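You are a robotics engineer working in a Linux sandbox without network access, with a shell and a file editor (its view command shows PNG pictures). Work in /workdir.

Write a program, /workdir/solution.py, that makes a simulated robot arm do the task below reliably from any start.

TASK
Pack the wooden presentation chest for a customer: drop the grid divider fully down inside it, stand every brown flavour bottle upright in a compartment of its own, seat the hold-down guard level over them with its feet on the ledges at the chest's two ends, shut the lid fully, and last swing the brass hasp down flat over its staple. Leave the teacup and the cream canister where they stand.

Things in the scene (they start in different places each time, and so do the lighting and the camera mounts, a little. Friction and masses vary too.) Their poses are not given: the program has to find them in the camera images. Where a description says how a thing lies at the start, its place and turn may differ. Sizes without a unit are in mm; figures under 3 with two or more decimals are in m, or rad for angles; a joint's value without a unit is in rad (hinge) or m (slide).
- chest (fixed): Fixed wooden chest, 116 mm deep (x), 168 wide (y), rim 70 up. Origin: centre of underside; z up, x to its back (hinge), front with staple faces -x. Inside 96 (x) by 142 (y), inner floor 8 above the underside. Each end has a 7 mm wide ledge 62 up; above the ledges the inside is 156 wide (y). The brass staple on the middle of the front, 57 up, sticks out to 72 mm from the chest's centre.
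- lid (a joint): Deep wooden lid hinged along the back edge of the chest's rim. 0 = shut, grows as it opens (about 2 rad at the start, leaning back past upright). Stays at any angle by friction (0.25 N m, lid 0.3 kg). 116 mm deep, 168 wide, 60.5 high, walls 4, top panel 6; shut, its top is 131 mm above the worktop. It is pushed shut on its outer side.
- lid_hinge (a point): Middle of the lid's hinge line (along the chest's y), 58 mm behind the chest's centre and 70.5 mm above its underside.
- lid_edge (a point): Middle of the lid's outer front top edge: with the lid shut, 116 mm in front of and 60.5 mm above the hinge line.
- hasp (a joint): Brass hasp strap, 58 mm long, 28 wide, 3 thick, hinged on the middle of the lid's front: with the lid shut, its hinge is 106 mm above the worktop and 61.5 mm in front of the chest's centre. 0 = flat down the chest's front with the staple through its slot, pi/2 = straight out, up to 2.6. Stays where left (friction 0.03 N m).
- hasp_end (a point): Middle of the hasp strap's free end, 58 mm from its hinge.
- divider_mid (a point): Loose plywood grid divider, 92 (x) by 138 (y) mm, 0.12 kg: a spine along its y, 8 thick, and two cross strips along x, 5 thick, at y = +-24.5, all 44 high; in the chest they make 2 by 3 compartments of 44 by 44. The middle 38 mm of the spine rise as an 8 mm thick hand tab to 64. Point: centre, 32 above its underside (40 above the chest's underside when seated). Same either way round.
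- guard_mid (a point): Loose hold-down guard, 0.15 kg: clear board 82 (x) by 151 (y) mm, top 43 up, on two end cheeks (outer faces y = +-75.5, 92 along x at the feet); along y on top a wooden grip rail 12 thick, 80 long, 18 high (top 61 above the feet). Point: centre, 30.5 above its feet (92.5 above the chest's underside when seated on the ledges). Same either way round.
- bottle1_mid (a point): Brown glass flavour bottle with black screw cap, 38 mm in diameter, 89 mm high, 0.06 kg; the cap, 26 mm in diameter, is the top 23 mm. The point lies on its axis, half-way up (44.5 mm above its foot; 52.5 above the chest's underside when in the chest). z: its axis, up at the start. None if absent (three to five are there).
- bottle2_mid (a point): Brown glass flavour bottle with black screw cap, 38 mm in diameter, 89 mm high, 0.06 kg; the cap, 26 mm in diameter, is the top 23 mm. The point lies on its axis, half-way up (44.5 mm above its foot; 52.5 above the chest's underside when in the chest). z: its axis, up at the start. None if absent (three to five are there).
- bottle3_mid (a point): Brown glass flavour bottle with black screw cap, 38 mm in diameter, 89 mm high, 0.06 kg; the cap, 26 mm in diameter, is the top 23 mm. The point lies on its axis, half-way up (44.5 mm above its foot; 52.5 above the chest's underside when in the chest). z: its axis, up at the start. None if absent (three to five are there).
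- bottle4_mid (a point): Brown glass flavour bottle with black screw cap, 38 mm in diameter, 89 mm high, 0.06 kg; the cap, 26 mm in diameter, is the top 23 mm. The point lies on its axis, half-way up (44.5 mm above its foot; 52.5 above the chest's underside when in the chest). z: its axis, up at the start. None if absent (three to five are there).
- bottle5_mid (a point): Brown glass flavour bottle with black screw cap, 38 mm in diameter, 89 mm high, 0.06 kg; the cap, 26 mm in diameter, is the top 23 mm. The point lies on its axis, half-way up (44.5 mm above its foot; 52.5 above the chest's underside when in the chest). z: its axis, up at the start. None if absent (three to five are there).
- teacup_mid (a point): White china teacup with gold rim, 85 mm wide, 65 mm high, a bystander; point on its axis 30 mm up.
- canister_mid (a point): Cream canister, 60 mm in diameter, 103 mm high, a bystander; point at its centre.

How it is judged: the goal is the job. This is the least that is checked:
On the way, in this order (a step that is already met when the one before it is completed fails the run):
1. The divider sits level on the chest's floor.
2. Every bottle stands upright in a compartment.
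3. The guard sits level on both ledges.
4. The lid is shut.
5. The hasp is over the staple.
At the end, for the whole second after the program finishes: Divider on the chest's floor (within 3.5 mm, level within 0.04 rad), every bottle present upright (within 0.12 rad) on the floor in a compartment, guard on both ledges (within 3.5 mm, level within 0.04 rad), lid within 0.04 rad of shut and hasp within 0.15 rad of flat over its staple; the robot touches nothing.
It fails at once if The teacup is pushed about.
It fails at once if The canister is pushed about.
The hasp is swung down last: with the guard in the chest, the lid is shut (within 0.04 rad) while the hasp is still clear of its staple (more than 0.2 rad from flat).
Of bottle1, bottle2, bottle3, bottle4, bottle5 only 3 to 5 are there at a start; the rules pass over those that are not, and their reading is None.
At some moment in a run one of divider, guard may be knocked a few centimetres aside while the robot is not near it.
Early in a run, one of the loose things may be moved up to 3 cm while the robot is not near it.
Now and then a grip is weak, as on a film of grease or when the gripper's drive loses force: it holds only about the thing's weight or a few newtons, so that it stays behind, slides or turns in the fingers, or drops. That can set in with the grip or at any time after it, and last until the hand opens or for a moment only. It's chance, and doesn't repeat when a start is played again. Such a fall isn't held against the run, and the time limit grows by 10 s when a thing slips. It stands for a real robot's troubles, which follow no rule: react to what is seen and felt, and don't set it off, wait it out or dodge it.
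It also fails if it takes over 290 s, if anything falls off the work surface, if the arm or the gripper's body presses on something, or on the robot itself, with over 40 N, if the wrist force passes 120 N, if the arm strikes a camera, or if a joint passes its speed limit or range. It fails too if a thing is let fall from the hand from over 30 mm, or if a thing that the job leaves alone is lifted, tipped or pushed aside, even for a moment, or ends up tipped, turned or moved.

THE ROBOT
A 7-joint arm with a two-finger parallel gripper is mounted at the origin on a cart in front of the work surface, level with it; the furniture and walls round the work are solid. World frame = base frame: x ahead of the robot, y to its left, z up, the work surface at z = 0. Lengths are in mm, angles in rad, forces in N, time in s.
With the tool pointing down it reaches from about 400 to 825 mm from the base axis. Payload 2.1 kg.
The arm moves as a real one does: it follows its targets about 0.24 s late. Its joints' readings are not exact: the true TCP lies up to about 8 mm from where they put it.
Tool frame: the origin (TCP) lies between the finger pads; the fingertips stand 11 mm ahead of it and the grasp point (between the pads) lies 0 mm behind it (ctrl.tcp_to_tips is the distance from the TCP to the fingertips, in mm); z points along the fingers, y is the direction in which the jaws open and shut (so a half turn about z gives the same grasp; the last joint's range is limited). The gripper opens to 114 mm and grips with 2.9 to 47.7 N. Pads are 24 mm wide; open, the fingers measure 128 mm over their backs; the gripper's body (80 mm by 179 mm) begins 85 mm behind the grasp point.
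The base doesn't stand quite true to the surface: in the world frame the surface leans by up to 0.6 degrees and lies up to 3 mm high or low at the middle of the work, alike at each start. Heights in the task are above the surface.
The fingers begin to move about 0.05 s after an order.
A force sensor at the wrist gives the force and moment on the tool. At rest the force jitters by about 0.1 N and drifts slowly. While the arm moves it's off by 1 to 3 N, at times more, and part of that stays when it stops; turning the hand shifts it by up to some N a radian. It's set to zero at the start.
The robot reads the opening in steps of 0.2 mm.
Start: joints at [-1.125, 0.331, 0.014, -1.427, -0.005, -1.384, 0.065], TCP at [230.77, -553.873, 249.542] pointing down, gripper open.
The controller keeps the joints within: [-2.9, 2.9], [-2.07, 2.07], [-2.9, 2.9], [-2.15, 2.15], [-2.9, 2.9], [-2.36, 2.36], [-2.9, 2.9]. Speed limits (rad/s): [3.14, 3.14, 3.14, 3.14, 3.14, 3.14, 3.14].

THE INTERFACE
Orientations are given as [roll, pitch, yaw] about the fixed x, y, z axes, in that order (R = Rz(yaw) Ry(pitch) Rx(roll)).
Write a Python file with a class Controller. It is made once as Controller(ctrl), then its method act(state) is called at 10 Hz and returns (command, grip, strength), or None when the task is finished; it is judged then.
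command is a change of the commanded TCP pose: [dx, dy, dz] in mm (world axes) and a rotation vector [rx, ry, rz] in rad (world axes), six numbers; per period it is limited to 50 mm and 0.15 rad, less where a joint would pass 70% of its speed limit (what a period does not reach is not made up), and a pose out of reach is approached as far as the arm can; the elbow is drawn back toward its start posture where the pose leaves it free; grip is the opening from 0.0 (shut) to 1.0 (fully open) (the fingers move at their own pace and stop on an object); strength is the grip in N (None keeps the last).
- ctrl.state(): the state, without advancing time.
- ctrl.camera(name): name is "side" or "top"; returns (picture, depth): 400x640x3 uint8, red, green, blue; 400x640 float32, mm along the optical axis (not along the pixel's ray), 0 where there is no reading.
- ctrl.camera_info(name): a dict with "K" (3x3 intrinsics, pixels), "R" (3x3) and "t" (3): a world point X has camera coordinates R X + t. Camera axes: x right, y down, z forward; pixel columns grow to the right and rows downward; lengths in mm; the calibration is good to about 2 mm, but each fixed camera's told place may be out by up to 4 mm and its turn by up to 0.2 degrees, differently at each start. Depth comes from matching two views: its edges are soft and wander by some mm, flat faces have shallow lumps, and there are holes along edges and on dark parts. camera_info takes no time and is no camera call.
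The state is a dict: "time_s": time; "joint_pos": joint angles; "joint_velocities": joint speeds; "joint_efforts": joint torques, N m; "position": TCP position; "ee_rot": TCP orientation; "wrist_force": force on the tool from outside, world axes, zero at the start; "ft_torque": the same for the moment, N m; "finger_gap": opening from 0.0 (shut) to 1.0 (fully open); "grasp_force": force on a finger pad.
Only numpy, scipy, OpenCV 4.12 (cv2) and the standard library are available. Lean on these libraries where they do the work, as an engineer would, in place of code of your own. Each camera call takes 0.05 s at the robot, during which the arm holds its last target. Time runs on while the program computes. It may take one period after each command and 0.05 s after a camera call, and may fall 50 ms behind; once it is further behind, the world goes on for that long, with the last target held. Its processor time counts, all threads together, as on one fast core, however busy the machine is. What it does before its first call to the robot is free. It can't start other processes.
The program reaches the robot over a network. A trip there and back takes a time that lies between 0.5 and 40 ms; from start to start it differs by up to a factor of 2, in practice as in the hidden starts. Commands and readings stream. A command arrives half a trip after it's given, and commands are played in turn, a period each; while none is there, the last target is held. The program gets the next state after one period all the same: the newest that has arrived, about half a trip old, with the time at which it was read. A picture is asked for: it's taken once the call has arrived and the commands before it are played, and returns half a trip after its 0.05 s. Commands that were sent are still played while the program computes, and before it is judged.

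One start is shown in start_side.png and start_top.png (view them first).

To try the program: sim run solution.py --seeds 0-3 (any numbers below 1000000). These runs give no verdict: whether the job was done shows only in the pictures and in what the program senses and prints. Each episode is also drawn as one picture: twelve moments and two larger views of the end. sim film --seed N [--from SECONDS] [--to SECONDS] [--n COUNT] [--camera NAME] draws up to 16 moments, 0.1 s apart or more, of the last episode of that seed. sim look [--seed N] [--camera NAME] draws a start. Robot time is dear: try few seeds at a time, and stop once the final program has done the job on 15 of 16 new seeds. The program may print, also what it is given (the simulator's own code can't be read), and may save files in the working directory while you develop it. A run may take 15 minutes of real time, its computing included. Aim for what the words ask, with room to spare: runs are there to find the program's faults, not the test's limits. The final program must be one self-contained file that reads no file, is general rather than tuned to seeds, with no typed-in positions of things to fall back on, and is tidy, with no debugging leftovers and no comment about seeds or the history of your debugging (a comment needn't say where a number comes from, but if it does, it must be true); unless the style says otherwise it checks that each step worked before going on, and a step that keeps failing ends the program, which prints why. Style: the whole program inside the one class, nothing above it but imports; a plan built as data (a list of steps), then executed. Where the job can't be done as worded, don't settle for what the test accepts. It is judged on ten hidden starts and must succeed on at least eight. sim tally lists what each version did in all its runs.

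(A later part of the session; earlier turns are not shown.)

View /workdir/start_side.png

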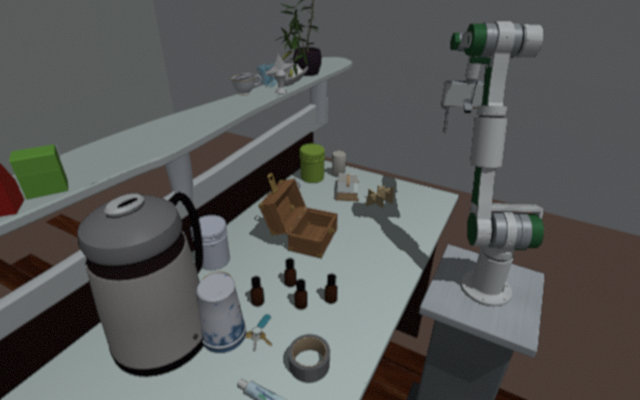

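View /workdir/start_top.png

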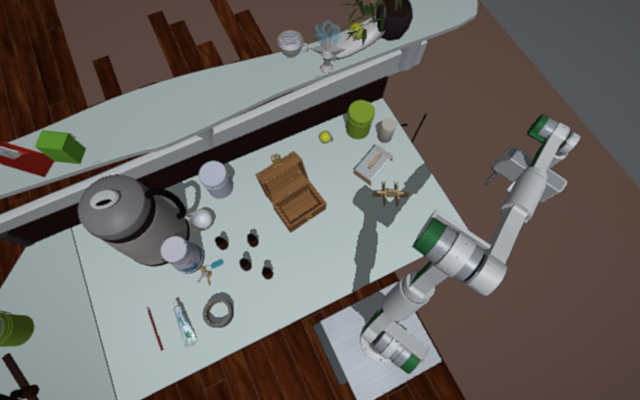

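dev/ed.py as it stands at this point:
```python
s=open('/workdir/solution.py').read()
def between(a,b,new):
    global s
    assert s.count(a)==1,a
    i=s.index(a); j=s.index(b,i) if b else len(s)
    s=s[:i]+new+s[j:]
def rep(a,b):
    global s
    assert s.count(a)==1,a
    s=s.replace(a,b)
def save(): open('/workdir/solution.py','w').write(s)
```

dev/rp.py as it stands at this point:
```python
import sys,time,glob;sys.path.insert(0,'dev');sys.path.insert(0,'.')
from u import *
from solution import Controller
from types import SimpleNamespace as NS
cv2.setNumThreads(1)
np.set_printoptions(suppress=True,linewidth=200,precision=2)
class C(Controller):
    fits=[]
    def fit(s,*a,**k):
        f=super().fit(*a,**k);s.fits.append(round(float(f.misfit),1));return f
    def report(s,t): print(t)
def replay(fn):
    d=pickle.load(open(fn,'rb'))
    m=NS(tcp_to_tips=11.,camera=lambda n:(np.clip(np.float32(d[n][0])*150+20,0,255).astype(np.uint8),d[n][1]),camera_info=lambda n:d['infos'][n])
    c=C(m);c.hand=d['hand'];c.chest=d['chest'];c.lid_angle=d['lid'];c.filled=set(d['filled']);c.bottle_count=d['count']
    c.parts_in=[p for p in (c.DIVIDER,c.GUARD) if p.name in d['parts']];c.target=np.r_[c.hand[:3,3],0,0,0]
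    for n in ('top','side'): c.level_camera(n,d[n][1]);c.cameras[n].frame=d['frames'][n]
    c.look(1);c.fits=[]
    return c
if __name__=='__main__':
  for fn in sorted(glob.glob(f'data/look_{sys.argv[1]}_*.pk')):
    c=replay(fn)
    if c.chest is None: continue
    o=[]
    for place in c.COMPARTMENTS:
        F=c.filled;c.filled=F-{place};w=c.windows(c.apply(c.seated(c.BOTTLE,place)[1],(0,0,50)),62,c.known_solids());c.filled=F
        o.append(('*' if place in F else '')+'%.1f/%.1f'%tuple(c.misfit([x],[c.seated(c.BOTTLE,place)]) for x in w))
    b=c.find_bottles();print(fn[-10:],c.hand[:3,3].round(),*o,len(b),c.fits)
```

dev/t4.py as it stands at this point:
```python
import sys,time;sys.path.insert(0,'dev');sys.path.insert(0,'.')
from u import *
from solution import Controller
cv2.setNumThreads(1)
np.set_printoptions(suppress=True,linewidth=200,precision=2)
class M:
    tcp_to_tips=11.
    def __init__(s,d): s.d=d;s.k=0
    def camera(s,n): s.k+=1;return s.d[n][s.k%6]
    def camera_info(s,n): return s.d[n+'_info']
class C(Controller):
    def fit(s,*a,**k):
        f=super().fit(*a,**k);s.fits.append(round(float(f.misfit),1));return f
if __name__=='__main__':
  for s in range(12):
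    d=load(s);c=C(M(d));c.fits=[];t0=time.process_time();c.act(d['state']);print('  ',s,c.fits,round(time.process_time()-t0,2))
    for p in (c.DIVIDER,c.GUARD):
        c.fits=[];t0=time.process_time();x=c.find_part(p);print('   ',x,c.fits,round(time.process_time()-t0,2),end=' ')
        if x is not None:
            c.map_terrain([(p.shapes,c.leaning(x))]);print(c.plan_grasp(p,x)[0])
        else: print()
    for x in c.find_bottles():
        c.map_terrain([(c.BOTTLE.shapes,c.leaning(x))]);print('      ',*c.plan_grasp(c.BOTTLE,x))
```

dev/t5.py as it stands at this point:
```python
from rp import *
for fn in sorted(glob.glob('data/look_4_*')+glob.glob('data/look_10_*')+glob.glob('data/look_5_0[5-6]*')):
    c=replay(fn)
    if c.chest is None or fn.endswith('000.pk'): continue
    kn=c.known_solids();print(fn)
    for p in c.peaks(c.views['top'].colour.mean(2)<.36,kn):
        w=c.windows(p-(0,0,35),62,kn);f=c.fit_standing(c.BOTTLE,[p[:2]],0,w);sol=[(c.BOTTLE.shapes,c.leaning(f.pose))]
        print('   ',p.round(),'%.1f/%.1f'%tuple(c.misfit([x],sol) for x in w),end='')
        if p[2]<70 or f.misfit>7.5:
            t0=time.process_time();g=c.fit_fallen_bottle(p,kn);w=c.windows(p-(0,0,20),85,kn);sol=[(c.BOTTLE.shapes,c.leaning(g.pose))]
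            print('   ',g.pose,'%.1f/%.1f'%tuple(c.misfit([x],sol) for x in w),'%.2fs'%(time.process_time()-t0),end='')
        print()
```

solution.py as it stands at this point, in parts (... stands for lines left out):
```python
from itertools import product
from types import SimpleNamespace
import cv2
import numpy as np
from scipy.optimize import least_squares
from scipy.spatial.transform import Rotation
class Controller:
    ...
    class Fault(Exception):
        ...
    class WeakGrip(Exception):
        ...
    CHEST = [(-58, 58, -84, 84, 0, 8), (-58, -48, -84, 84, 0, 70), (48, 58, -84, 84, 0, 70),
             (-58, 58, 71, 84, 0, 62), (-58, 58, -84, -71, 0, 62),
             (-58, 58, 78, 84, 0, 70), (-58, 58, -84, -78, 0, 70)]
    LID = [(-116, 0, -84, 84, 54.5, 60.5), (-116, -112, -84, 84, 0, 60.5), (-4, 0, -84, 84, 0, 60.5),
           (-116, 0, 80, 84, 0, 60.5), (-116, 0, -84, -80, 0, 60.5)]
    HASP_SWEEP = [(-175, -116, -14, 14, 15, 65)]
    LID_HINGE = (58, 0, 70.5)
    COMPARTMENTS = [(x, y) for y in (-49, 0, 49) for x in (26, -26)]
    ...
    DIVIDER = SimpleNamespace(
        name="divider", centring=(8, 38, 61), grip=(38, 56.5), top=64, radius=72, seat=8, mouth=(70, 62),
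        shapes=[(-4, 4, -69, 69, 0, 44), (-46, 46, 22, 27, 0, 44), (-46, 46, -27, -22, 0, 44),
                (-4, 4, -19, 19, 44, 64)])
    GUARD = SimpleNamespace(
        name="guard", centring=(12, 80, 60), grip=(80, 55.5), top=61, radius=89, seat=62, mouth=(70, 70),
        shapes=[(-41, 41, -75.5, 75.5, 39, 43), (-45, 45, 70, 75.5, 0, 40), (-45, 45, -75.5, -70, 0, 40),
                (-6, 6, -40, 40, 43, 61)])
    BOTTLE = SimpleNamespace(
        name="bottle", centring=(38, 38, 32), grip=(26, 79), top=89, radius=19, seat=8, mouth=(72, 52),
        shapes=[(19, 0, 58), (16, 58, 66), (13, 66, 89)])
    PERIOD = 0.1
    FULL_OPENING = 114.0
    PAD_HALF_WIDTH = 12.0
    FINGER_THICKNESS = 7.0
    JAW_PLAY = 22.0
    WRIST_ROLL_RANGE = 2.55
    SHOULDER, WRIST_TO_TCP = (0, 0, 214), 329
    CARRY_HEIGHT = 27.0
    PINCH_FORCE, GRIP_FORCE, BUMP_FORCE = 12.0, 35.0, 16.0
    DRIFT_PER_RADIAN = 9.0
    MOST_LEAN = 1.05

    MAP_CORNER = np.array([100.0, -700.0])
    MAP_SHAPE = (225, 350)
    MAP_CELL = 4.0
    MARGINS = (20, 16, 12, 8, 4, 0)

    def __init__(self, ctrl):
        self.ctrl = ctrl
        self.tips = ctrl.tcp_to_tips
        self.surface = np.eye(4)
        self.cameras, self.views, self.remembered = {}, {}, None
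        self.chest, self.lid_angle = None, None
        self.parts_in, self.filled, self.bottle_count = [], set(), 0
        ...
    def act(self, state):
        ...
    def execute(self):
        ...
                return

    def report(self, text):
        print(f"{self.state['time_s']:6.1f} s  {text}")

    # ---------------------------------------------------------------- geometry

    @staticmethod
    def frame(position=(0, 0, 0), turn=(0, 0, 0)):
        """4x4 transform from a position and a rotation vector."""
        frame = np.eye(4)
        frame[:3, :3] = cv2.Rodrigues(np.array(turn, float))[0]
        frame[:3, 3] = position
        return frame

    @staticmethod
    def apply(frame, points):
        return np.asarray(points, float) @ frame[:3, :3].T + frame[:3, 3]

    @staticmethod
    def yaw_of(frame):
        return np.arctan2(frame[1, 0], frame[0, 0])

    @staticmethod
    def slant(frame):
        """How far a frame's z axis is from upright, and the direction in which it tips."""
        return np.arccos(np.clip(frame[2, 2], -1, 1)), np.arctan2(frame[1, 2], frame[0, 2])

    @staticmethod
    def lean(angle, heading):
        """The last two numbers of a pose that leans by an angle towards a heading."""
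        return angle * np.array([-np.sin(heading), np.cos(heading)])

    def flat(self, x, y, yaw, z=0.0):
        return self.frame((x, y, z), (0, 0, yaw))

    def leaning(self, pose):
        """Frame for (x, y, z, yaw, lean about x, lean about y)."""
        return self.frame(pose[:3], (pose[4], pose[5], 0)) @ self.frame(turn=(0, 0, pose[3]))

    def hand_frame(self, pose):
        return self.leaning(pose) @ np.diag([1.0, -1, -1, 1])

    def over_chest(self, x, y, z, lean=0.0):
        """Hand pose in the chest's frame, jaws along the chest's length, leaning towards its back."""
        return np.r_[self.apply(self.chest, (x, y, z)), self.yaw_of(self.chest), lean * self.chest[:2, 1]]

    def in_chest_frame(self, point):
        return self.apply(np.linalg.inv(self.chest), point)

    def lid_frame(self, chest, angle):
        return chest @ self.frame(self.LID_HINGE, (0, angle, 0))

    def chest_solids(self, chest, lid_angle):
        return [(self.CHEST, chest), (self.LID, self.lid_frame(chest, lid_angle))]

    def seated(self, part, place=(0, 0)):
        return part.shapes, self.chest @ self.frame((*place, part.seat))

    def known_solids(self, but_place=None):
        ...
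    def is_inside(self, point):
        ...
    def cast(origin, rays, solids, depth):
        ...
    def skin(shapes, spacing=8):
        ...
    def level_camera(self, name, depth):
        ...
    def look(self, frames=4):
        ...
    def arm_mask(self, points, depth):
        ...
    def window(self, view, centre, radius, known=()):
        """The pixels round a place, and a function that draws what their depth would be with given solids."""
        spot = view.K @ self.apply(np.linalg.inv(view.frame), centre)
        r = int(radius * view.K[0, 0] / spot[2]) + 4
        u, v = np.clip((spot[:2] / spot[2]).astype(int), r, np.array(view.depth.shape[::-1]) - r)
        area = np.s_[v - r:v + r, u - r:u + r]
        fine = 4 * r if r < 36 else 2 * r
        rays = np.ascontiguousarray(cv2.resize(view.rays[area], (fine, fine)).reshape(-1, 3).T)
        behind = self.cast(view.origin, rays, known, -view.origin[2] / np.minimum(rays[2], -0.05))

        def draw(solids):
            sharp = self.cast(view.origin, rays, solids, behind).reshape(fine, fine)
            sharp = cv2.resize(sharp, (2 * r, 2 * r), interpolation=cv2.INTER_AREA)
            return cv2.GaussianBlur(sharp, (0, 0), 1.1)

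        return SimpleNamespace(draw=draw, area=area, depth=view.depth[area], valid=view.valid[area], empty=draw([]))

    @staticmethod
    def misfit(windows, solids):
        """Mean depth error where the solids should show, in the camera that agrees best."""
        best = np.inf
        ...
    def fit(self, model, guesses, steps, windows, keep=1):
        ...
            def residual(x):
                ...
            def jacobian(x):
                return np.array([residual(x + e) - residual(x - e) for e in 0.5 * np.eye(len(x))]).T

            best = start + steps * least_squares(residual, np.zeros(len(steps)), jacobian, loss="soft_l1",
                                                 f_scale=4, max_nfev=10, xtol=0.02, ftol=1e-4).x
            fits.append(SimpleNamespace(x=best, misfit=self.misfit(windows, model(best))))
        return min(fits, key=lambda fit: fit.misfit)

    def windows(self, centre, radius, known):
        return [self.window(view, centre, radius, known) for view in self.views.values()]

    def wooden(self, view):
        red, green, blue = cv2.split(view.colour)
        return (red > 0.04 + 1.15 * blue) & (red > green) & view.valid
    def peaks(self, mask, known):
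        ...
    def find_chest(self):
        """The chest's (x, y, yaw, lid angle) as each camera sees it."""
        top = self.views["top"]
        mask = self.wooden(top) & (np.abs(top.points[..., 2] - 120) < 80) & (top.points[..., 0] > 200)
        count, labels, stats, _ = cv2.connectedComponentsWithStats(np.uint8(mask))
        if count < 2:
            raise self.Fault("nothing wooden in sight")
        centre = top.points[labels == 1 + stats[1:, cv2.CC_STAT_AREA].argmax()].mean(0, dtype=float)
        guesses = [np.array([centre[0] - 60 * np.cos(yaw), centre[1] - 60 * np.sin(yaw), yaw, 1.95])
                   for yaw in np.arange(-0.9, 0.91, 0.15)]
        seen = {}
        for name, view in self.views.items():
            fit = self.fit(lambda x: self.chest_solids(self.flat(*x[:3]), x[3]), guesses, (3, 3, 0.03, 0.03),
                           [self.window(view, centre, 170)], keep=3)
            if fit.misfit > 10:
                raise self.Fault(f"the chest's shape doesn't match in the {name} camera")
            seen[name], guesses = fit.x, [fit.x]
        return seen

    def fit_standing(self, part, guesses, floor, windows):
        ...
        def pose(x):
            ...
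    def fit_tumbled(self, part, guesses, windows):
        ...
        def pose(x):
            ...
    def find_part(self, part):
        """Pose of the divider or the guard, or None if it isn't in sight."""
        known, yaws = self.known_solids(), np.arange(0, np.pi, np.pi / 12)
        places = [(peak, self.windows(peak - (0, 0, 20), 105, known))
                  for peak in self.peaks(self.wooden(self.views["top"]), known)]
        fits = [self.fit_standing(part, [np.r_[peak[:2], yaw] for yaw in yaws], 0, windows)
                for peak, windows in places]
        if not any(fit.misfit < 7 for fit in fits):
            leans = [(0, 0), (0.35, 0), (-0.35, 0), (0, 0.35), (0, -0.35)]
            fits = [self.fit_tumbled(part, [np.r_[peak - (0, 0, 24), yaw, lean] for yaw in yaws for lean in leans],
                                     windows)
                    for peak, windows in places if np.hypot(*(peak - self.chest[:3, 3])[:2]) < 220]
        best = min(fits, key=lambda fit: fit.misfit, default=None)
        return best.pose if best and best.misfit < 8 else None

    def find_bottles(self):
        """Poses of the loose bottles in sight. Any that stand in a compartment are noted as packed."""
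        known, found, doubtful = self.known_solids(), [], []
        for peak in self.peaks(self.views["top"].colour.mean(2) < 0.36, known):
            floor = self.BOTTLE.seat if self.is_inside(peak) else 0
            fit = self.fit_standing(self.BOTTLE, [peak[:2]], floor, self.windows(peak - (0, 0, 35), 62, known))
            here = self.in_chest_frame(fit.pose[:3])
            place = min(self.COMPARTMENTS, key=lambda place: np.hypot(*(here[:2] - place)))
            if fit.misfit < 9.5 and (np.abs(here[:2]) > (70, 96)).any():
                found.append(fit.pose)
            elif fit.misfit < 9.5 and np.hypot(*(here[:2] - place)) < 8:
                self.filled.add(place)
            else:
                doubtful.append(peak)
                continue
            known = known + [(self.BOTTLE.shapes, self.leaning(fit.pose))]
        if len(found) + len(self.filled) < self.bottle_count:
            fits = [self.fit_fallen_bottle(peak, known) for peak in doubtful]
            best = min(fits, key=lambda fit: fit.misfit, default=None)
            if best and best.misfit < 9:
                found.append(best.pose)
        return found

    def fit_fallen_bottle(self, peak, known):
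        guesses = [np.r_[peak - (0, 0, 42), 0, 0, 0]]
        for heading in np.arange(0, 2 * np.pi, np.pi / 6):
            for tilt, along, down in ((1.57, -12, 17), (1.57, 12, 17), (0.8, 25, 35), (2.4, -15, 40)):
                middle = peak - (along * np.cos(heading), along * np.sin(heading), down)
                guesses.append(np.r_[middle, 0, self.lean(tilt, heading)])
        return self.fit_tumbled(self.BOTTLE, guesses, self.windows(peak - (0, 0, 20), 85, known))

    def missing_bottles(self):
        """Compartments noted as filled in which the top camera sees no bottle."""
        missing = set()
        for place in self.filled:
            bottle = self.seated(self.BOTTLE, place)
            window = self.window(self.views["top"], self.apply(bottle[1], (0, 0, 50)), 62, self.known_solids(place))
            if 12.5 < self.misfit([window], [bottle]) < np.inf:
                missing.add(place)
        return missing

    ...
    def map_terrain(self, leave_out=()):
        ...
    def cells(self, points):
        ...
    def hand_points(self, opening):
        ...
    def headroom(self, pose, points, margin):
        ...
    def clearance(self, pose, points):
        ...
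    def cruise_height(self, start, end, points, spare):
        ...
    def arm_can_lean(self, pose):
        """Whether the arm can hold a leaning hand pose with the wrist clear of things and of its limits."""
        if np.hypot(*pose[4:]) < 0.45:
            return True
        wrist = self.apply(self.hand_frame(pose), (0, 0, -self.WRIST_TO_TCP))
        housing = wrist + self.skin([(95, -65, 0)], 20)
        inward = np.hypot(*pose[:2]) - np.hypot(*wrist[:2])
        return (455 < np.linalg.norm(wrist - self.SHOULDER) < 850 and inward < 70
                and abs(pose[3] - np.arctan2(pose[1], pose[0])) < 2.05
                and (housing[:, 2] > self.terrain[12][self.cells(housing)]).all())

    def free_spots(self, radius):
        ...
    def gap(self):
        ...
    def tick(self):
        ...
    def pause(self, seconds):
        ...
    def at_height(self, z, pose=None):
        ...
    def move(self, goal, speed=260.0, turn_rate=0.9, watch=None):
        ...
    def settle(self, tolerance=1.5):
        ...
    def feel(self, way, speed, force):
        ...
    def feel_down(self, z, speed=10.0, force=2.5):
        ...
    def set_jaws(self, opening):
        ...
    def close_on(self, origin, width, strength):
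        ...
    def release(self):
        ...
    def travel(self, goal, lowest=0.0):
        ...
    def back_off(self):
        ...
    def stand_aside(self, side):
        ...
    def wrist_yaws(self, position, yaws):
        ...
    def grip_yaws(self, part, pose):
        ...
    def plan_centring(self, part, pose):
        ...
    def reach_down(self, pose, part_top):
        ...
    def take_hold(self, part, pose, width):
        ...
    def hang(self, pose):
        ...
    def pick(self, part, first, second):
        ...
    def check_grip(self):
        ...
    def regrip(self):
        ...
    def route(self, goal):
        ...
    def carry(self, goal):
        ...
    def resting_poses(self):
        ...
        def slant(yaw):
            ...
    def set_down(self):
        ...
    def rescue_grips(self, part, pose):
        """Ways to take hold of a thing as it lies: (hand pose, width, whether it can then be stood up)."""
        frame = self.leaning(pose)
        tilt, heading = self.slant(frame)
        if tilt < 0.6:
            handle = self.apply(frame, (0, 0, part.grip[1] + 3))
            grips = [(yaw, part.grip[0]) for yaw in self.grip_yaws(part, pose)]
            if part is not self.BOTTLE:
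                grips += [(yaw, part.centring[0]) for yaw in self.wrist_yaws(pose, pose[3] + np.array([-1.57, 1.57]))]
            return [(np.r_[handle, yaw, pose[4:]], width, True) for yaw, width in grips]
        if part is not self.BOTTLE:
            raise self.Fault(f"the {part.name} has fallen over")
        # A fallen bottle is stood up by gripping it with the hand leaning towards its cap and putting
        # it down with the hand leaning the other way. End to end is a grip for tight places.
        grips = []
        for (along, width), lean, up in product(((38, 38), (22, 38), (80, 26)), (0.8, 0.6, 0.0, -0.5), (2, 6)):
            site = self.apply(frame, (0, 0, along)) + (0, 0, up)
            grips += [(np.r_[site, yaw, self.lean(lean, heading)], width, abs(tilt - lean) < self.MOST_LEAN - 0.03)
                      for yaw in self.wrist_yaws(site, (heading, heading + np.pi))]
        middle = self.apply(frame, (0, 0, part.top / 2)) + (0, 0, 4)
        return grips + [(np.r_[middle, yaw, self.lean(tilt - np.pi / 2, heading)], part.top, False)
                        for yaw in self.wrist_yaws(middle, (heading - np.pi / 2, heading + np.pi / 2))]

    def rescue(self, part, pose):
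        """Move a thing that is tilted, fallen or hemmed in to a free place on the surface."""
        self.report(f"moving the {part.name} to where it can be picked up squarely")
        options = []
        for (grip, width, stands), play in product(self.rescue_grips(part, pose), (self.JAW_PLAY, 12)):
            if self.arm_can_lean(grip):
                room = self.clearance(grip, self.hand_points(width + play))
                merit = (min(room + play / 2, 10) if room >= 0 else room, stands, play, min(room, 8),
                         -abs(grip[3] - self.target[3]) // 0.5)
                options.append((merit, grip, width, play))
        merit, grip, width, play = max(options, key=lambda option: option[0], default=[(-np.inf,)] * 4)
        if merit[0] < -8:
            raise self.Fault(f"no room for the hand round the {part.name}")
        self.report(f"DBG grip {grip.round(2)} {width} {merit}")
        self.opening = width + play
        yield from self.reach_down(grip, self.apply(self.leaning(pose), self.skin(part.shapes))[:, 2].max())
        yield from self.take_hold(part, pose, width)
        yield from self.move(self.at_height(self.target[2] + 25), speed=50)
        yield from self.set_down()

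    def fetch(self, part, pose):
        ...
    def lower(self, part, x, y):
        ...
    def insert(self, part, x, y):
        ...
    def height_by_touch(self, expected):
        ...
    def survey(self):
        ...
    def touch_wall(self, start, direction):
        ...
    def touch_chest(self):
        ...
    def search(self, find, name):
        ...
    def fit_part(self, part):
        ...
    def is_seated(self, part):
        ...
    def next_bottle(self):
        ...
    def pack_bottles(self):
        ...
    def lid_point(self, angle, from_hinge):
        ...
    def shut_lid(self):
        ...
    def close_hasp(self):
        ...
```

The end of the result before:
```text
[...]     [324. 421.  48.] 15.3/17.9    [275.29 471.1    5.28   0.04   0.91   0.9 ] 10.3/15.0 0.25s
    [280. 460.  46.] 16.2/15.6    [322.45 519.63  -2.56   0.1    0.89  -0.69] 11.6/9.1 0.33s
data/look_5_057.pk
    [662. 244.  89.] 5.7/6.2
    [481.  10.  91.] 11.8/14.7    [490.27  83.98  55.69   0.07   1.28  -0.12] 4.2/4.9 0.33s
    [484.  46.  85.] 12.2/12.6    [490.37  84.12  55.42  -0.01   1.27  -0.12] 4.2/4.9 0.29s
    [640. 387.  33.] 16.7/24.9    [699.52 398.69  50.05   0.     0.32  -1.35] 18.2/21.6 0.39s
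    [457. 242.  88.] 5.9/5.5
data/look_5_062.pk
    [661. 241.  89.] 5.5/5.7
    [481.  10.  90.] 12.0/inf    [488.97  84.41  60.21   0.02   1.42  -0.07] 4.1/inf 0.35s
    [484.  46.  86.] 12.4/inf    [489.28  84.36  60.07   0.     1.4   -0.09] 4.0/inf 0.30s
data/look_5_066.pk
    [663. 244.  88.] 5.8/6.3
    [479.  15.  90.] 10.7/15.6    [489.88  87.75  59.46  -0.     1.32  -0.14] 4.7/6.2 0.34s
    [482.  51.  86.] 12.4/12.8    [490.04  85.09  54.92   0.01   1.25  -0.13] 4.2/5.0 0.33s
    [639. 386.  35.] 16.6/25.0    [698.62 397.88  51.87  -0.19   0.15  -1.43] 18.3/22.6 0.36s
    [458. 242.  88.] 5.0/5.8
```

```bash
cd /workdir; python3 - <<'E'
import sys;sys.path.insert(0,'dev')
from ed import *
between('''    @staticmethod
    def misfit(''',"    def windows(self",'''    @staticmethod
    def misfit(windows, solids):
        """Depth error where the solids should show, as a share of the error without them.

        Taken in the camera that agrees best; infinite if no camera has a fair view of them."""
        best = np.inf
        for w in windows:
            drawn = w.draw(solids)
            zone = cv2.dilate(np.uint8(w.empty - drawn > 5), np.ones((3, 3))) > 0
            seen = zone & w.valid
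            if seen.sum() > 0.5 * zone.sum() + 20:
                present, absent = (np.minimum(np.abs(depth - w.depth), 25)[seen].sum() for depth in (drawn, w.empty))
                best = min(best, present / absent)
        return best

    def fit(self, model, guesses, steps, windows, keep=1):
        """Refine the best guesses at a model's parameters until its drawn depth matches the cameras'."""
        steps = np.array(steps, float)

        def errors(x):
            solids = model(x)
            return np.concatenate([(w.draw(solids) - w.depth)[w.valid] for w in windows])

        def cost(x):
            return np.minimum(np.abs(errors(x)), 25).sum()

        def refine(start):
            def residual(x):
                return np.r_[errors(start + x * steps), 0.1 * x]

            def jacobian(x):
                return np.array([residual(x + e) - residual(x - e) for e in 0.5 * np.eye(len(x))]).T

            return start + steps * least_squares(residual, np.zeros(len(steps)), jacobian, loss="soft_l1",
                                                 f_scale=4, max_nfev=10, xtol=0.02, ftol=1e-4).x

        best = min(map(refine, sorted(guesses, key=cost)[:keep]), key=cost)
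        return SimpleNamespace(x=best, misfit=self.misfit(windows, model(best)))

''')
save()
E
sed -i 's/round(float(f.misfit),1)/round(float(f.misfit),2)/' dev/rp.py dev/t4.py; sed -i 's/%.1f\/%.1f/%.2f\/%.2f/' dev/rp.py dev/t5.py; sed -i 's/f.misfit>7.5/f.misfit>.45/' dev/t5.py
OMP_NUM_THREADS=1 python3 dev/t5.py | cut -c1-130 | awk 'NR%1==0' | grep -v '^data' | awk '{print}' | sed 's/  */ /g' | sort -t']' -k2 | awk 'NR%3==0'; OMP_NUM_THREADS=1 python3 dev/t4.py | grep -v '^       '| sed 's/  */ /g' | grep -o '\[[0-9]\.[0-9]*,.*\] ' | cut -d']' -f1; python3 dev/rp.py 3; python3 dev/rp.py 11
```

```text
 [589. 314. 89.] 0.28/0.32
 [589. 314. 89.] 0.31/0.37
 [589. 314. 90.] 0.32/0.29
 [597. 134. 90.] 0.33/0.46
 [662. 244. 89.] 0.35/0.38
 [592. 312. 90.] 0.36/0.32
 [597. 134. 88.] 0.38/0.51
 [627. 252. 88.] 0.40/0.37
 [597. 134. 90.] 0.41/0.42
 [401. 263. 80.] 0.46/0.28
 [574. 359. 90.] 0.47/0.39
 [574. 359. 91.] 0.49/0.41
 [574. 359. 90.] 0.52/0.39
 [627. 252. 87.] 0.56/0.33
 [575. 359. 89.] 0.58/0.41
 [482. 51. 86.] 0.61/0.62 [490.04 85.09 54.92 0.01 1.25 -0.13] 0.25/0.27 0.34s
 [400. 345. 90.] 0.68/0.35
 [457. 142. 87.] 0.78/0.81 [485.64 169.93 3.7 -0. 0.43 -0.33] 0.25/0.19 0.37s
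 [457. 142. 87.] 0.82/0.82 [486.27 168.78 3.42 0.01 0.4 -0.35] 0.28/0.24 0.34s
 [458. 142. 86.] 0.84/0.81 [485.23 170.21 3.2 -0.03 0.42 -0.33] 0.32/0.17 0.37s
 [457. 142. 88.] 0.85/0.79 [456.81 126.03 70.67 0. -2.04 1.24] 0.50/0.32 0.39s
 [457. 142. 86.] 0.88/0.79 [463.3 140.13 61.13 -0.03 -2.08 1.49] 0.57/0.23 0.37s
 [407. 346. 36.] 0.88/1.28 [390.5 327.41 17.73 -0.16 -1.21 1.09] 0.28/0.23 0.36s
 [ 639. -320. 54.] 0.90/0.71 [ 601.59 -351.35 10.64 0.22 -0.66 0.87] 0.56/0.61 0.24s
 [ 641. -316. 56.] 0.91/0.72 [ 602.09 -354.18 -0.13 0.05 -0.54 0.67] 0.56/0.63 0.23s
 [639. 386. 35.] 0.97/1.00 [706.24 420.97 60.66 0.26 0.72 -1.35] 1.03/0.97 0.39s
 [528. 417. 38.] 0.99/1.01 [547.4 382.14 15.12 0.06 -1.36 -0.73] 0.35/0.38 0.32s
 [ 400. -171. 56.] 1.03/0.77 [ 387.84 -204.11 33.69 -0.09 -1.51 0.73] 0.58/0.57 0.30s
 [346. 363. 41.] 1.03/1.07 [365.5 360.43 18.52 -0.11 -0.41 -1.54] 0.18/0.22 0.26s
 [ 400. -172. 54.] 1.05/0.79 [ 394.25 -203.24 37.73 -0.04 -1.63 0.62] 0.62/0.56 0.26s
 [ 400. -172. 55.] 1.07/0.79 [ 394.78 -204.8 35.69 -0.12 -1.6 0.62] 0.61/0.55 0.26s
 [ 592. -313. 51.] 1.11/1.01 [ 625.19 -300.94 33.18 -0.08 0.73 -1.5 ] 0.44/0.60 0.25s
 [332. 422. 45.] 1.26/1.50 [382.7 454.44 22.38 -0. 0.8 -1.31] 1.20/0.60 0.25s
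 [324. 422. 46.] 1.27/1.49 [386.53 444.01 11.07 0.31 0.39 -1.25] 1.09/0.61 0.23s
 [329. 423. 47.] 1.29/1.50 [387.89 446.77 7.18 0.44 0.43 -1.14] 1.17/0.58 0.32s
 [291. 436. 47.] 1.34/0.94 [290.82 506.49 5.36 0.16 1.26 0.06] 0.91/0.69 0.31s
 [280. 460. 46.] 1.40/0.91 [329.18 519.35 0.85 0.15 0.85 -0.82] 0.98/0.57 0.33s
 [290. 440. 48.] 1.41/0.93 [292.41 508.81 4.27 -0.03 1.26 0.02] 0.95/0.70 0.34s
 [575. 359. 87.] inf/0.33
[0.25, 0.25, 0.34, 0.38, 0.39, 0.41, 0.9, 1.17
[1.13, 0.62, 0.27, 0.68, 1.02, 1.31
k_3_000.pk [ 233. -553.  245.] 6.16/4.14 6.52/3.75 6.96/3.51 5.43/2.89 6.55/2.73 3.55/2.34 6 [0.86, inf, 0.31, 0.31, 0.37, 0.25, 0.25]
k_3_017.pk [489.  -5. 112.] inf/5.94 inf/3.49 inf/3.39 inf/2.98 inf/2.79 3.30/2.66 6 [1.0, 0.31, 0.3, 0.33, 0.29, 0.32]
k_3_019.pk [ 615. -230.  201.] 5.45/4.24 inf/3.41 7.66/3.59 inf/2.82 5.87/2.93 3.45/2.59 7 [0.85, 0.37, 0.3, 0.34, 0.27, 0.26, 0.92]
k_3_040.pk [488. -23. 141.] inf/3.79 inf/4.21 inf/3.24 5.73/3.64 inf/2.49 3.29/3.01 7 [0.27, 0.28, 0.4, 0.26, 0.22, 0.91, 0.92]
k_3_060.pk [516. -72. 177.] *0.31/0.43 4.89/4.15 4.14/2.79 5.03/3.78 5.04/2.51 3.11/2.67 4 [0.3, 0.31, 0.27, 0.26]
k_3_082.pk [464. -74. 177.] *inf/0.52 *0.35/0.48 inf/2.47 5.98/2.21 4.14/2.50 3.55/2.45 5 [0.36, 0.26, 0.25, 1.43, 0.86]
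k_3_103.pk [515. -23. 177.] *inf/0.66 *inf/0.49 *0.34/0.50 4.73/2.32 5.36/2.66 3.61/2.67 2 [0.35, 0.26]
k_3_126.pk [463. -25. 176.] *inf/0.67 *inf/0.42 *inf/0.48 *inf/0.71 inf/3.02 3.10/2.40 2 [0.3, 0.96]
k_3_148.pk [ 370. -295.  230.] *0.34/0.58 *0.42/0.42 *0.39/0.51 *0.47/0.71 *0.24/0.55 3.22/2.18 1 [0.79]
k_3_150.pk [ 432. -341.  201.] *0.39/0.58 *0.40/0.49 *0.36/0.46 *0.41/0.72 *0.22/0.45 3.02/2.31 1 [0.8]
k_3_170.pk [488. -24. 157.] *inf/inf *inf/0.43 *inf/inf *0.35/0.57 *inf/inf 1.37/1.39 1 [1.08]
_11_000.pk [ 233. -553.  245.] 7.09/4.03 7.57/3.48 9.17/5.69 5.66/5.41 5.25/3.81 6.43/5.74 6 [inf, 0.72, 0.43, 0.32, 0.35, 0.94, 0.94]
_11_018.pk [433.  71. 112.] inf/7.61 inf/4.02 inf/6.04 inf/5.41 inf/3.49 6.93/4.91 6 [0.44, 0.3, 0.33, 1.06, 1.05, 0.92]
_11_021.pk [ 354. -397.  202.] 6.55/5.21 6.14/3.46 8.01/5.61 7.99/5.89 5.77/3.52 6.40/4.88 5 [0.42, 0.3, 0.38, 0.97, inf, 0.93]
_11_042.pk [432.  53. 141.] inf/4.98 inf/3.44 inf/3.97 5.79/5.22 inf/2.96 5.06/3.47 6 [0.39, 0.32, 0.36, 0.98, 1.46, inf, 0.96]
_11_061.pk [447.  -1. 178.] *0.41/0.23 5.60/3.73 4.20/4.66 5.19/5.77 3.96/3.90 5.10/4.50 7 [0.98, 0.43, 0.37, 1.03, 1.44, 1.04, 0.96]
_11_080.pk [397.  10. 177.] *inf/0.22 *inf/0.55 inf/3.92 4.04/4.12 inf/3.63 5.34/3.82 3 [0.4, 0.93, 0.94]
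_11_104.pk [ 370. -294.  231.] *0.33/0.29 *0.24/0.51 *0.48/0.41 4.55/4.29 3.39/3.80 5.19/5.01 1 [1.02, inf]
_11_107.pk [ 590. -318.  201.] *0.31/0.28 *0.22/0.50 *0.43/0.39 5.77/4.34 3.84/3.44 6.20/5.74 4 [0.95, inf, 1.03, 0.92, 1.0]
_11_128.pk [432.  53. 157.] *inf/inf *inf/0.38 *inf/inf 2.56/2.68 inf/inf 4.05/2.01 4 [0.97, 1.36, 1.08, 0.98]
Traceback (most recent call last):
  File "/workdir/dev/t4.py", line 20, in <module>
    c.map_terrain([(p.shapes,c.leaning(x))]);print(c.plan_grasp(p,x)[0])
                                                   ^^^^^^^^^^^^
AttributeError: 'C' object has no attribute 'plan_grasp'
```

```bash
cd /workdir; python3 - <<'E'
import sys;sys.path.insert(0,'dev')
from ed import *
rep("if fit.misfit > 10:","if fit.misfit > self.GOOD_FIT:")
rep("if not any(fit.misfit < 7 for fit in fits):","if not any(fit.misfit < self.GOOD_FIT for fit in fits):")
rep("best.misfit < 8 else None","best.misfit < self.FAIR_FIT else None")
rep("if best and best.misfit < 9:","if best and best.misfit < self.GOOD_FIT:")
rep("if 12.5 < self.misfit([window], [bottle]) < np.inf:","if 1.2 < self.misfit([window], [bottle]) < np.inf:")
rep('''    MARGINS = (20, 16, 12, 8, 4, 0)
''','''    MARGINS = (20, 16, 12, 8, 4, 0)
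    GOOD_FIT, FAIR_FIT = 0.5, 0.58
''')
between("            floor = self.BOTTLE.seat if","            known = known + [(self.BOTTLE.shapes",'''            floor = self.BOTTLE.seat if self.is_inside(peak) else 0
            fit = self.fit_standing(self.BOTTLE, [peak[:2]], floor, self.windows(peak - (0, 0, 35), 62, known))
            upright = fit.misfit < self.FAIR_FIT and np.linalg.norm(fit.pose[:3] + (0, 0, self.BOTTLE.top) - peak) < 26
            here = self.in_chest_frame(fit.pose[:3])[:2]
            place = min(self.COMPARTMENTS, key=lambda place: np.hypot(*(here - place)))
            if upright and (np.abs(here) > (70, 96)).any():
                found.append(fit.pose)
            elif upright and np.hypot(*(here - place)) < 8:
                self.filled.add(place)
            else:
                doubtful.append(peak)
                continue
''')
rep("(0.8, 25, 35), (2.4, -15, 40)):","(0.9, 28, 35), (0.45, 14, 42), (2.4, -15, 40)):")
rep('''    def hand_frame(self, pose):''','''    def turned(self, pose, turn):
        """A pose turned on the spot by a rotation vector."""
        frame = self.frame(turn=turn) @ self.leaning(pose)
        lean = self.lean(*self.slant(frame))
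        return np.r_[pose[:3], self.yaw_of(self.frame(turn=(*-lean, 0)) @ frame), lean]

    def hand_frame(self, pose):''')
between("        grips = []\n        for (along","    def rescue(self",'''        holds = [(self.apply(frame, (0, 0, along)) + (0, 0, up), heading, lean, width)
                 for (along, width), lean, up in product(((38, 38), (22, 38), (80, 26)), (0.8, 0.6, 0, -0.5), (2, 6))]
        holds.append((self.apply(frame, (0, 0, part.top / 2)) + (0, 0, 4), heading + np.pi / 2, tilt - np.pi / 2, part.top))
        grips = []
        for (site, yaw, lean, width), roll in product(holds, (0, 0.4, -0.4)):
            grip = self.turned(np.r_[site, yaw, self.lean(lean, heading)], roll * frame[:3, 2])
            stands = abs(tilt - lean) < self.MOST_LEAN - 0.03
            grips += [(np.r_[site, turn, grip[4:]], width, 2 * stands + (roll == 0))
                      for turn in self.wrist_yaws(site, (grip[3], grip[3] + np.pi))]
        return grips

''')
rep("(hand pose, width, whether it can then be stood up)","(hand pose, width, rank)")
rep("width, True) for yaw, width in grips]","width, 0) for yaw, width in grips]")
rep("for (grip, width, stands), play in","for (grip, width, rank), play in")
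rep("if room >= 0 else room, stands, play","if room >= 0 else room, rank, play")
rep("return (455 < np.linalg","return (475 < np.linalg")
rep("< 850 and inward < 70","< 850 and inward < 60")
rep('''        if np.hypot(*pose[4:]) < 0.45:
            return True
        wrist = self.apply(self.hand_frame(pose), (0, 0, -self.WRIST_TO_TCP))
''','''        wrist = self.apply(self.hand_frame(pose), (0, 0, -self.WRIST_TO_TCP))
        span = np.linalg.norm(wrist - self.SHOULDER)
        if np.hypot(*pose[4:]) < 0.55:
            return 395 < span < 890
''')
rep("(475 < np.linalg.norm(wrist - self.SHOULDER) < 850","(475 < span < 850")
save()
E
sed -i 's/c.plan_grasp(p,x)\[0\]/c.plan_centring(p,x) is not None/; s/print(.      .,\*c.plan_grasp(c.BOTTLE,x))/print(c.plan_centring(c.BOTTLE,x) is not None,end=" ")/' dev/t4.py
OMP_NUM_THREADS=1 python3 dev/t4.py | sed 's/  */ /g'
cat > dev/t6.py <<'E'
from rp import *
for fn in sys.argv[1:]:
    c=replay(fn);b=c.find_bottles()[-1];c.map_terrain([(c.BOTTLE.shapes,c.leaning(b))]);print(b)
    t0=time.process_time()
    try: g=c.rescue(c.BOTTLE,b);c.state={'finger_gap':.3};next(g)
    except Exception as e: print(repr(e))
    print(time.process_time()-t0)
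E
python3 dev/t6.py data/look_5_057.pk data/look_5_066.pk data/look_4_0{13,26,35,60}.pk data/look_10_0{12,40,56,94}.pk
```

```text
 0.0 s 4 bottles in sight
 0 [0.25, 0.25, 0.34, 0.38, 0.39, 0.41, 0.9, 1.16] 0.44
 [ 481.5 -329.21 0. 0.65 0. 0. ] [1.13, 0.62, 0.27, 0.68, 1.02, 1.31] 0.5 True
 [ 646.35 -216.3 0. 1.45 0. 0. ] [0.92, 0.18, 1.03, 1.26, 1.02, 1.51] 0.56 False
True True True True 0.0 s 5 bottles in sight
 1 [0.23, 0.31, 0.84, 0.26, 0.31, 0.31, 0.25, 0.31] 0.39
 [ 358.93 -396.24 0. 0.28 0. 0. ] [1.33, 0.77, 0.22, 0.76, 0.66, 1.21] 0.47 True
 [ 454.84 -241.05 0. 2.84 0. 0. ] [0.79, 0.16, 1.35, 0.16, 0.96, 1.51] 0.56 True
False True True True True 0.0 s 5 bottles in sight
 2 [0.24, 0.25, inf, 0.34, 0.29, 0.37, 1.0, 0.46, 0.36] 0.44
 [ 465.68 -327.76 0. 1.38 0. 0. ] [1.53, 0.83, 0.74, inf, 0.25, 1.28] 0.42 True
 [ 583.59 -244.41 0. 0.61 0. 0. ] [1.01, 0.85, 0.22, inf, 1.0, 1.42] 0.56 True
True True True True True 0.0 s 5 bottles in sight
 3 [0.26, 0.3, 0.86, 0.33, 0.3, 0.39, 0.27, 0.24] 0.4
 [ 622.75 -232.93 0. 0.21 0. 0. ] [1.11, 0.22, 0.79, 1.31, 1.32] 0.33 True
 [ 456.85 -412.29 0. 1.11 0. 0. ] [1.02, 0.68, 0.16, 1.53, 1.6] 0.45 True
True True True True True 0.0 s 4 bottles in sight
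 4 [0.23, 0.29, inf, 0.77, 0.3, 0.33, 0.37, 0.32, 1.22, 0.93] 0.53
 [ 410.19 -190.15 0. 2.76 0. 0. ] [0.93, 0.81, 0.75, 0.25, 0.86, 1.35] 0.47 True
 [ 574.64 -395.73 0. 1.39 0. 0. ] [0.9, 0.19, 0.19, 1.26, 1.05, 1.61] 0.53 True
True True True True 0.0 s 3 bottles in sight
 5 [0.26, 0.25, 1.07, 0.35, 0.26, 0.32, 0.91] 0.41
 [ 448.63 -316.65 0. 1.85 0. 0. ] [1.32, 0.72, 0.7, 0.25, 0.86, 1.28] 0.45 True
 [ 564.94 -194.86 0. 2.53 0. 0. ] [0.78, 0.19, 0.19, 1.04, 1.0, 1.59] 0.53 True
True False True 0.0 s 4 bottles in sight
 6 [0.21, 0.25, inf, 0.26, 0.25, 0.32, 0.3, 0.89] 0.42
 [ 455.27 -323.6 0. 2.36 0. 0. ] [1.0, inf, 0.24, 0.74] 0.36 True
 [ 297.27 -320.15 0. 1.69 0. 0. ] [0.97, inf, 0.84, 0.23] 0.37 True
True True True True 0.0 s 5 bottles in sight
 7 [0.25, 0.22, 0.77, 0.29, 0.21, 1.0, 0.58, 0.24, 0.22, 0.85] 0.44
 [ 603.29 -384.29 0. 2.67 0. 0. ] [0.2, 0.75, 0.93, 1.11, 1.3] 0.37 True
 [ 438.81 -206.19 0. 0.9 0. 0. ] [0.83, 0.19, 1.0, 1.31, 1.57] 0.49 True
False True True True True 0.0 s 3 bottles in sight
 8 [0.23, 0.26, 0.85, 0.42, 0.3, 0.27, 0.94, 0.97] 0.44
 [ 456.77 -277.38 0. 2.82 0. 0. ] [1.29, 0.28, 0.71, 1.09, 1.23, 1.19] 0.42 True
 [ 317.69 -346. 0. 3.11 0. 0. ] [1.03, 1.04, 0.28, 1.3, 1.53, 1.51] 0.56 True
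True True True 0.0 s 3 bottles in sight
 9 [0.25, 0.23, 0.39, 0.35, 0.3, 0.92, 0.95] 0.39
 [ 491.16 -247.15 0. 0.25 0. 0. ] [0.24, 0.76, 1.31, 1.26] 0.36 True
 [ 331.71 -306.75 0. 2.03 0. 0. ] [1.25, 0.3, 1.6, 1.57] 0.31 True
False True True 0.0 s 3 bottles in sight
 10 [0.25, 0.24, 0.94, 0.35, 0.33, 0.3] 0.31
 [ 593.87 -309.76 0. 2.08 0. 0. ] [1.18, 0.24, 0.78, 1.3] 0.34 True
 [ 337.39 -297.13 0. 1.79 0. 0. ] [0.93, 0.86, 0.2, 1.37] 0.38 True
True True True 0.0 s 3 bottles in sight
 11 [0.21, 0.22, 0.7, 0.41, 0.31, 0.38, 0.99, 1.41, 0.9, 1.22, 0.96] 0.53
 [ 347.87 -399.15 0. 1. 0. 0. ] [1.19, 0.81, 0.25, 0.52, 1.23, 1.38, 1.27] 0.63 True
 [ 540.89 -334.38 0. 1.32 0. 0. ] [1.03, 0.19, 1.25, 0.75, 1.45, 1.58, 1.54] 0.68 True
True True True [490.48  84.1   55.49   0.01   1.27  -0.12]
moving the bottle to where it can be picked up squarely
Fault('no room for the hand round the bottle')
0.35799447800000017
[490.04  85.09  54.92   0.01   1.25  -0.13]
moving the bottle to where it can be picked up squarely
Fault('no room for the hand round the bottle')
0.3738398250000001
[390.5  327.41  17.73  -0.16  -1.21   1.09]
moving the bottle to where it can be picked up squarely
DBG grip [415.9  355.57  17.33   0.84  -0.     0.  ] 38 (10, np.int64(1), 22.0, 8, np.float64(-2.0))
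0.17327400699999984
[485.5  169.67   4.34   0.02   0.43  -0.34]
moving the bottle to where it can be picked up squarely
Fault('no room for the hand round the bottle')
0.0015698809999999952
[485.22 168.83   2.45  -0.     0.39  -0.33]
moving the bottle to where it can be picked up squarely
Fault('no room for the hand round the bottle')
0.001488691000000486
[389.98 325.81  16.36  -0.02  -1.21   1.05]
moving the bottle to where it can be picked up squarely
DBG grip [414.88 354.5   17.26   0.86  -0.     0.  ] 38 (10, np.int64(1), 22.0, 8, np.float64(-2.0))
0.1630481020000012
[403.37 299.15  14.08  -0.01  -1.53   0.05]
moving the bottle to where it can be picked up squarely
DBG grip [404.52 337.1   21.75   1.54  -0.8    0.02] 38 (10, np.int64(3), 22.0, 8, np.float64(-4.0))
0.26975226400000096
[365.5  360.43  18.52  -0.11  -0.41  -1.54]
moving the bottle to where it can be picked up squarely
DBG grip [344.25 366.1   19.92  -0.26  -0.     0.  ] 38 (10, np.int64(1), 22.0, 8, np.float64(-1.0))
0.27815673600000324
[360.92 332.26  17.88  -0.01  -0.7   -1.43]
moving the bottle to where it can be picked up squarely
DBG grip [289.14 367.52  22.08  -0.46  -0.35  -0.72] 26 (10, np.int64(3), 22.0, 8, np.float64(-1.0))
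0.26424600300000023
[335.36 339.82  18.87  -0.03   1.13   1.18]
moving the bottle to where it can be picked up squarely
DBG grip [362.7  313.54  18.45  -0.77   0.55   0.58] 38 (10, np.int64(3), 22.0, 8, np.float64(-2.0))
0.30960352899999677
```

```bash
cd /workdir; python3 - <<'E'
import sys;sys.path.insert(0,'dev')
from ed import *
between("        if tilt < 0.6:","        # A fallen bottle",'''        grips = []
        if tilt < 0.6:
            turns = [(yaw, part.grip[0]) for yaw in self.grip_yaws(part, pose)]
            if part is not self.BOTTLE:
                turns += [(yaw, part.centring[0]) for yaw in self.wrist_yaws(pose, pose[3] + np.array([-1.57, 1.57]))]
            handle = self.apply(frame, (0, 0, part.grip[1] + 3))
            grips = [(np.r_[handle, yaw, pose[4:]], width, 3) for yaw, width in turns]
        if part is not self.BOTTLE or tilt < 0.25:
            return grips
''')
rep("        grips = []\n        for (site, yaw","        for (site, yaw")
rep('''        return SimpleNamespace(draw=draw, area=area, depth=view.depth[area], valid=view.valid[area], empty=draw([]))''',
'''        depth, points = view.depth[area], view.points[area]
        in_front = (depth < spot[2]) & (np.linalg.norm(points[..., :2] - centre[:2], axis=2) > radius - 18)
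        valid = view.valid[area] & ~(in_front & (points[..., 2] > 15))
        return SimpleNamespace(draw=draw, area=area, depth=depth, valid=valid, empty=draw([]))''')
save()
E
OMP_NUM_THREADS=1 python3 dev/t4.py | sed 's/  */ /g' | grep -v '^ \['
python3 - <<'E'
import sys;sys.path.insert(0,'/workdir/dev')
import os;os.chdir('/workdir')
from rp import *
c=replay('data/look_5_057.pk');b=c.find_bottles()[-1];c.map_terrain([(c.BOTTLE.shapes,c.leaning(b))])
print(c.in_chest_frame(b[:3]),c.lid_angle)
o=[]
for g,w,r in c.rescue_grips(c.BOTTLE,b):
    P=c.apply(c.hand_frame(g),c.hand_points(w+12));h=P[:,2]-c.terrain[0][c.cells(P)]
    o.append((h.min(),g,w,c.arm_can_lean(g),c.in_chest_frame(P[h.argmin()])))
for x in sorted(o,key=lambda x:-x[0])[:12]: print(*x)
E
```

```text
 0.0 s 4 bottles in sight
 0 [0.25, 0.26, 0.35, 0.38, 0.39, 0.41, 0.97, 1.28] 0.45
True True True True 0.0 s 5 bottles in sight
 1 [0.23, 0.3, 0.85, 0.27, 0.3, 0.3, 0.25, 0.31] 0.4
False True True True True 0.0 s 5 bottles in sight
 2 [0.24, 0.25, inf, 0.34, 0.33, 0.37, inf, 0.47, 0.36] 0.41
True True True True True 0.0 s 5 bottles in sight
 3 [0.26, 0.29, 0.89, 0.32, 0.3, 0.35, 0.27, 0.24] 0.38
True True True True True 0.0 s 4 bottles in sight
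 4 [0.23, 0.28, inf, 0.77, 0.3, 0.33, 0.36, 0.32, 1.2, 1.02] 0.48
True True True True 0.0 s 3 bottles in sight
 5 [0.26, 0.25, 1.08, 0.34, 0.26, 0.31, 0.99] 0.41
True False True 0.0 s 4 bottles in sight
 6 [0.21, 0.25, inf, 0.27, 0.25, 0.3, 0.3, 0.91] 0.41
True True True True 0.0 s 5 bottles in sight
 7 [0.25, 0.22, 0.76, 0.29, 0.19, inf, 0.53, 0.24, 0.21, 0.85] 0.48
False True True True True 0.0 s 3 bottles in sight
 8 [0.23, 0.26, 0.88, 0.43, 0.3, 0.27, 0.94, 1.15] 0.45
True True True 0.0 s 3 bottles in sight
 9 [0.25, 0.24, 0.31, 0.34, 0.28, 0.95, 0.97] 0.43
False True True 0.0 s 3 bottles in sight
 10 [0.25, 0.24, 0.94, 0.33, 0.33, 0.3] 0.33
True True True 0.0 s 3 bottles in sight
 11 [0.21, 0.22, 0.7, 0.41, 0.32, 0.38, 1.13, 1.44, 0.9, 1.39, 0.92] 0.51
True True True 
[22.8  72.02 56.04] 1.85309608038192
-6.540781497936251 [488.38  63.13  68.15   1.59  -0.01  -0.38] 38 True [-3.99 54.28 45.46]
-6.540781497936258 [488.38  63.13  68.15  -1.55  -0.01  -0.38] 38 True [-3.99 54.28 45.46]
-8.273467542874116 [483.41   7.64  84.28  -1.55  -0.01  -0.38] 26 True [ 1.8   4.07 63.73]
-8.273467542874116 [483.41   7.64  84.28   1.59  -0.01  -0.38] 26 True [ 1.8   4.07 63.73]
-10.540781497936251 [488.38  63.13  64.15   1.59  -0.01  -0.38] 38 True [-3.99 54.28 41.46]
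-10.540781497936258 [488.38  63.13  64.15  -1.55  -0.01  -0.38] 38 True [-3.99 54.28 41.46]
-10.585381373756704 [488.38  63.13  68.15  -1.65  -0.52  -0.36] 38 False [-2.1  52.47 41.41]
-10.585381373756704 [488.38  63.13  68.15   1.49  -0.52  -0.36] 38 False [-2.1  52.47 41.41]
-12.216882919246764 [483.41   7.64  84.28   1.49  -0.52  -0.36] 26 False [ 4.28 -2.5  59.78]
-12.216882919246771 [483.41   7.64  84.28  -1.65  -0.52  -0.36] 26 False [ 4.28 -2.5  59.78]
-12.273467542874116 [483.41   7.64  80.28  -1.55  -0.01  -0.38] 26 True [ 1.8   4.07 59.73]
-12.273467542874116 [483.41   7.64  80.28   1.59  -0.01  -0.38] 26 True [ 1.8   4.07 59.73]
```

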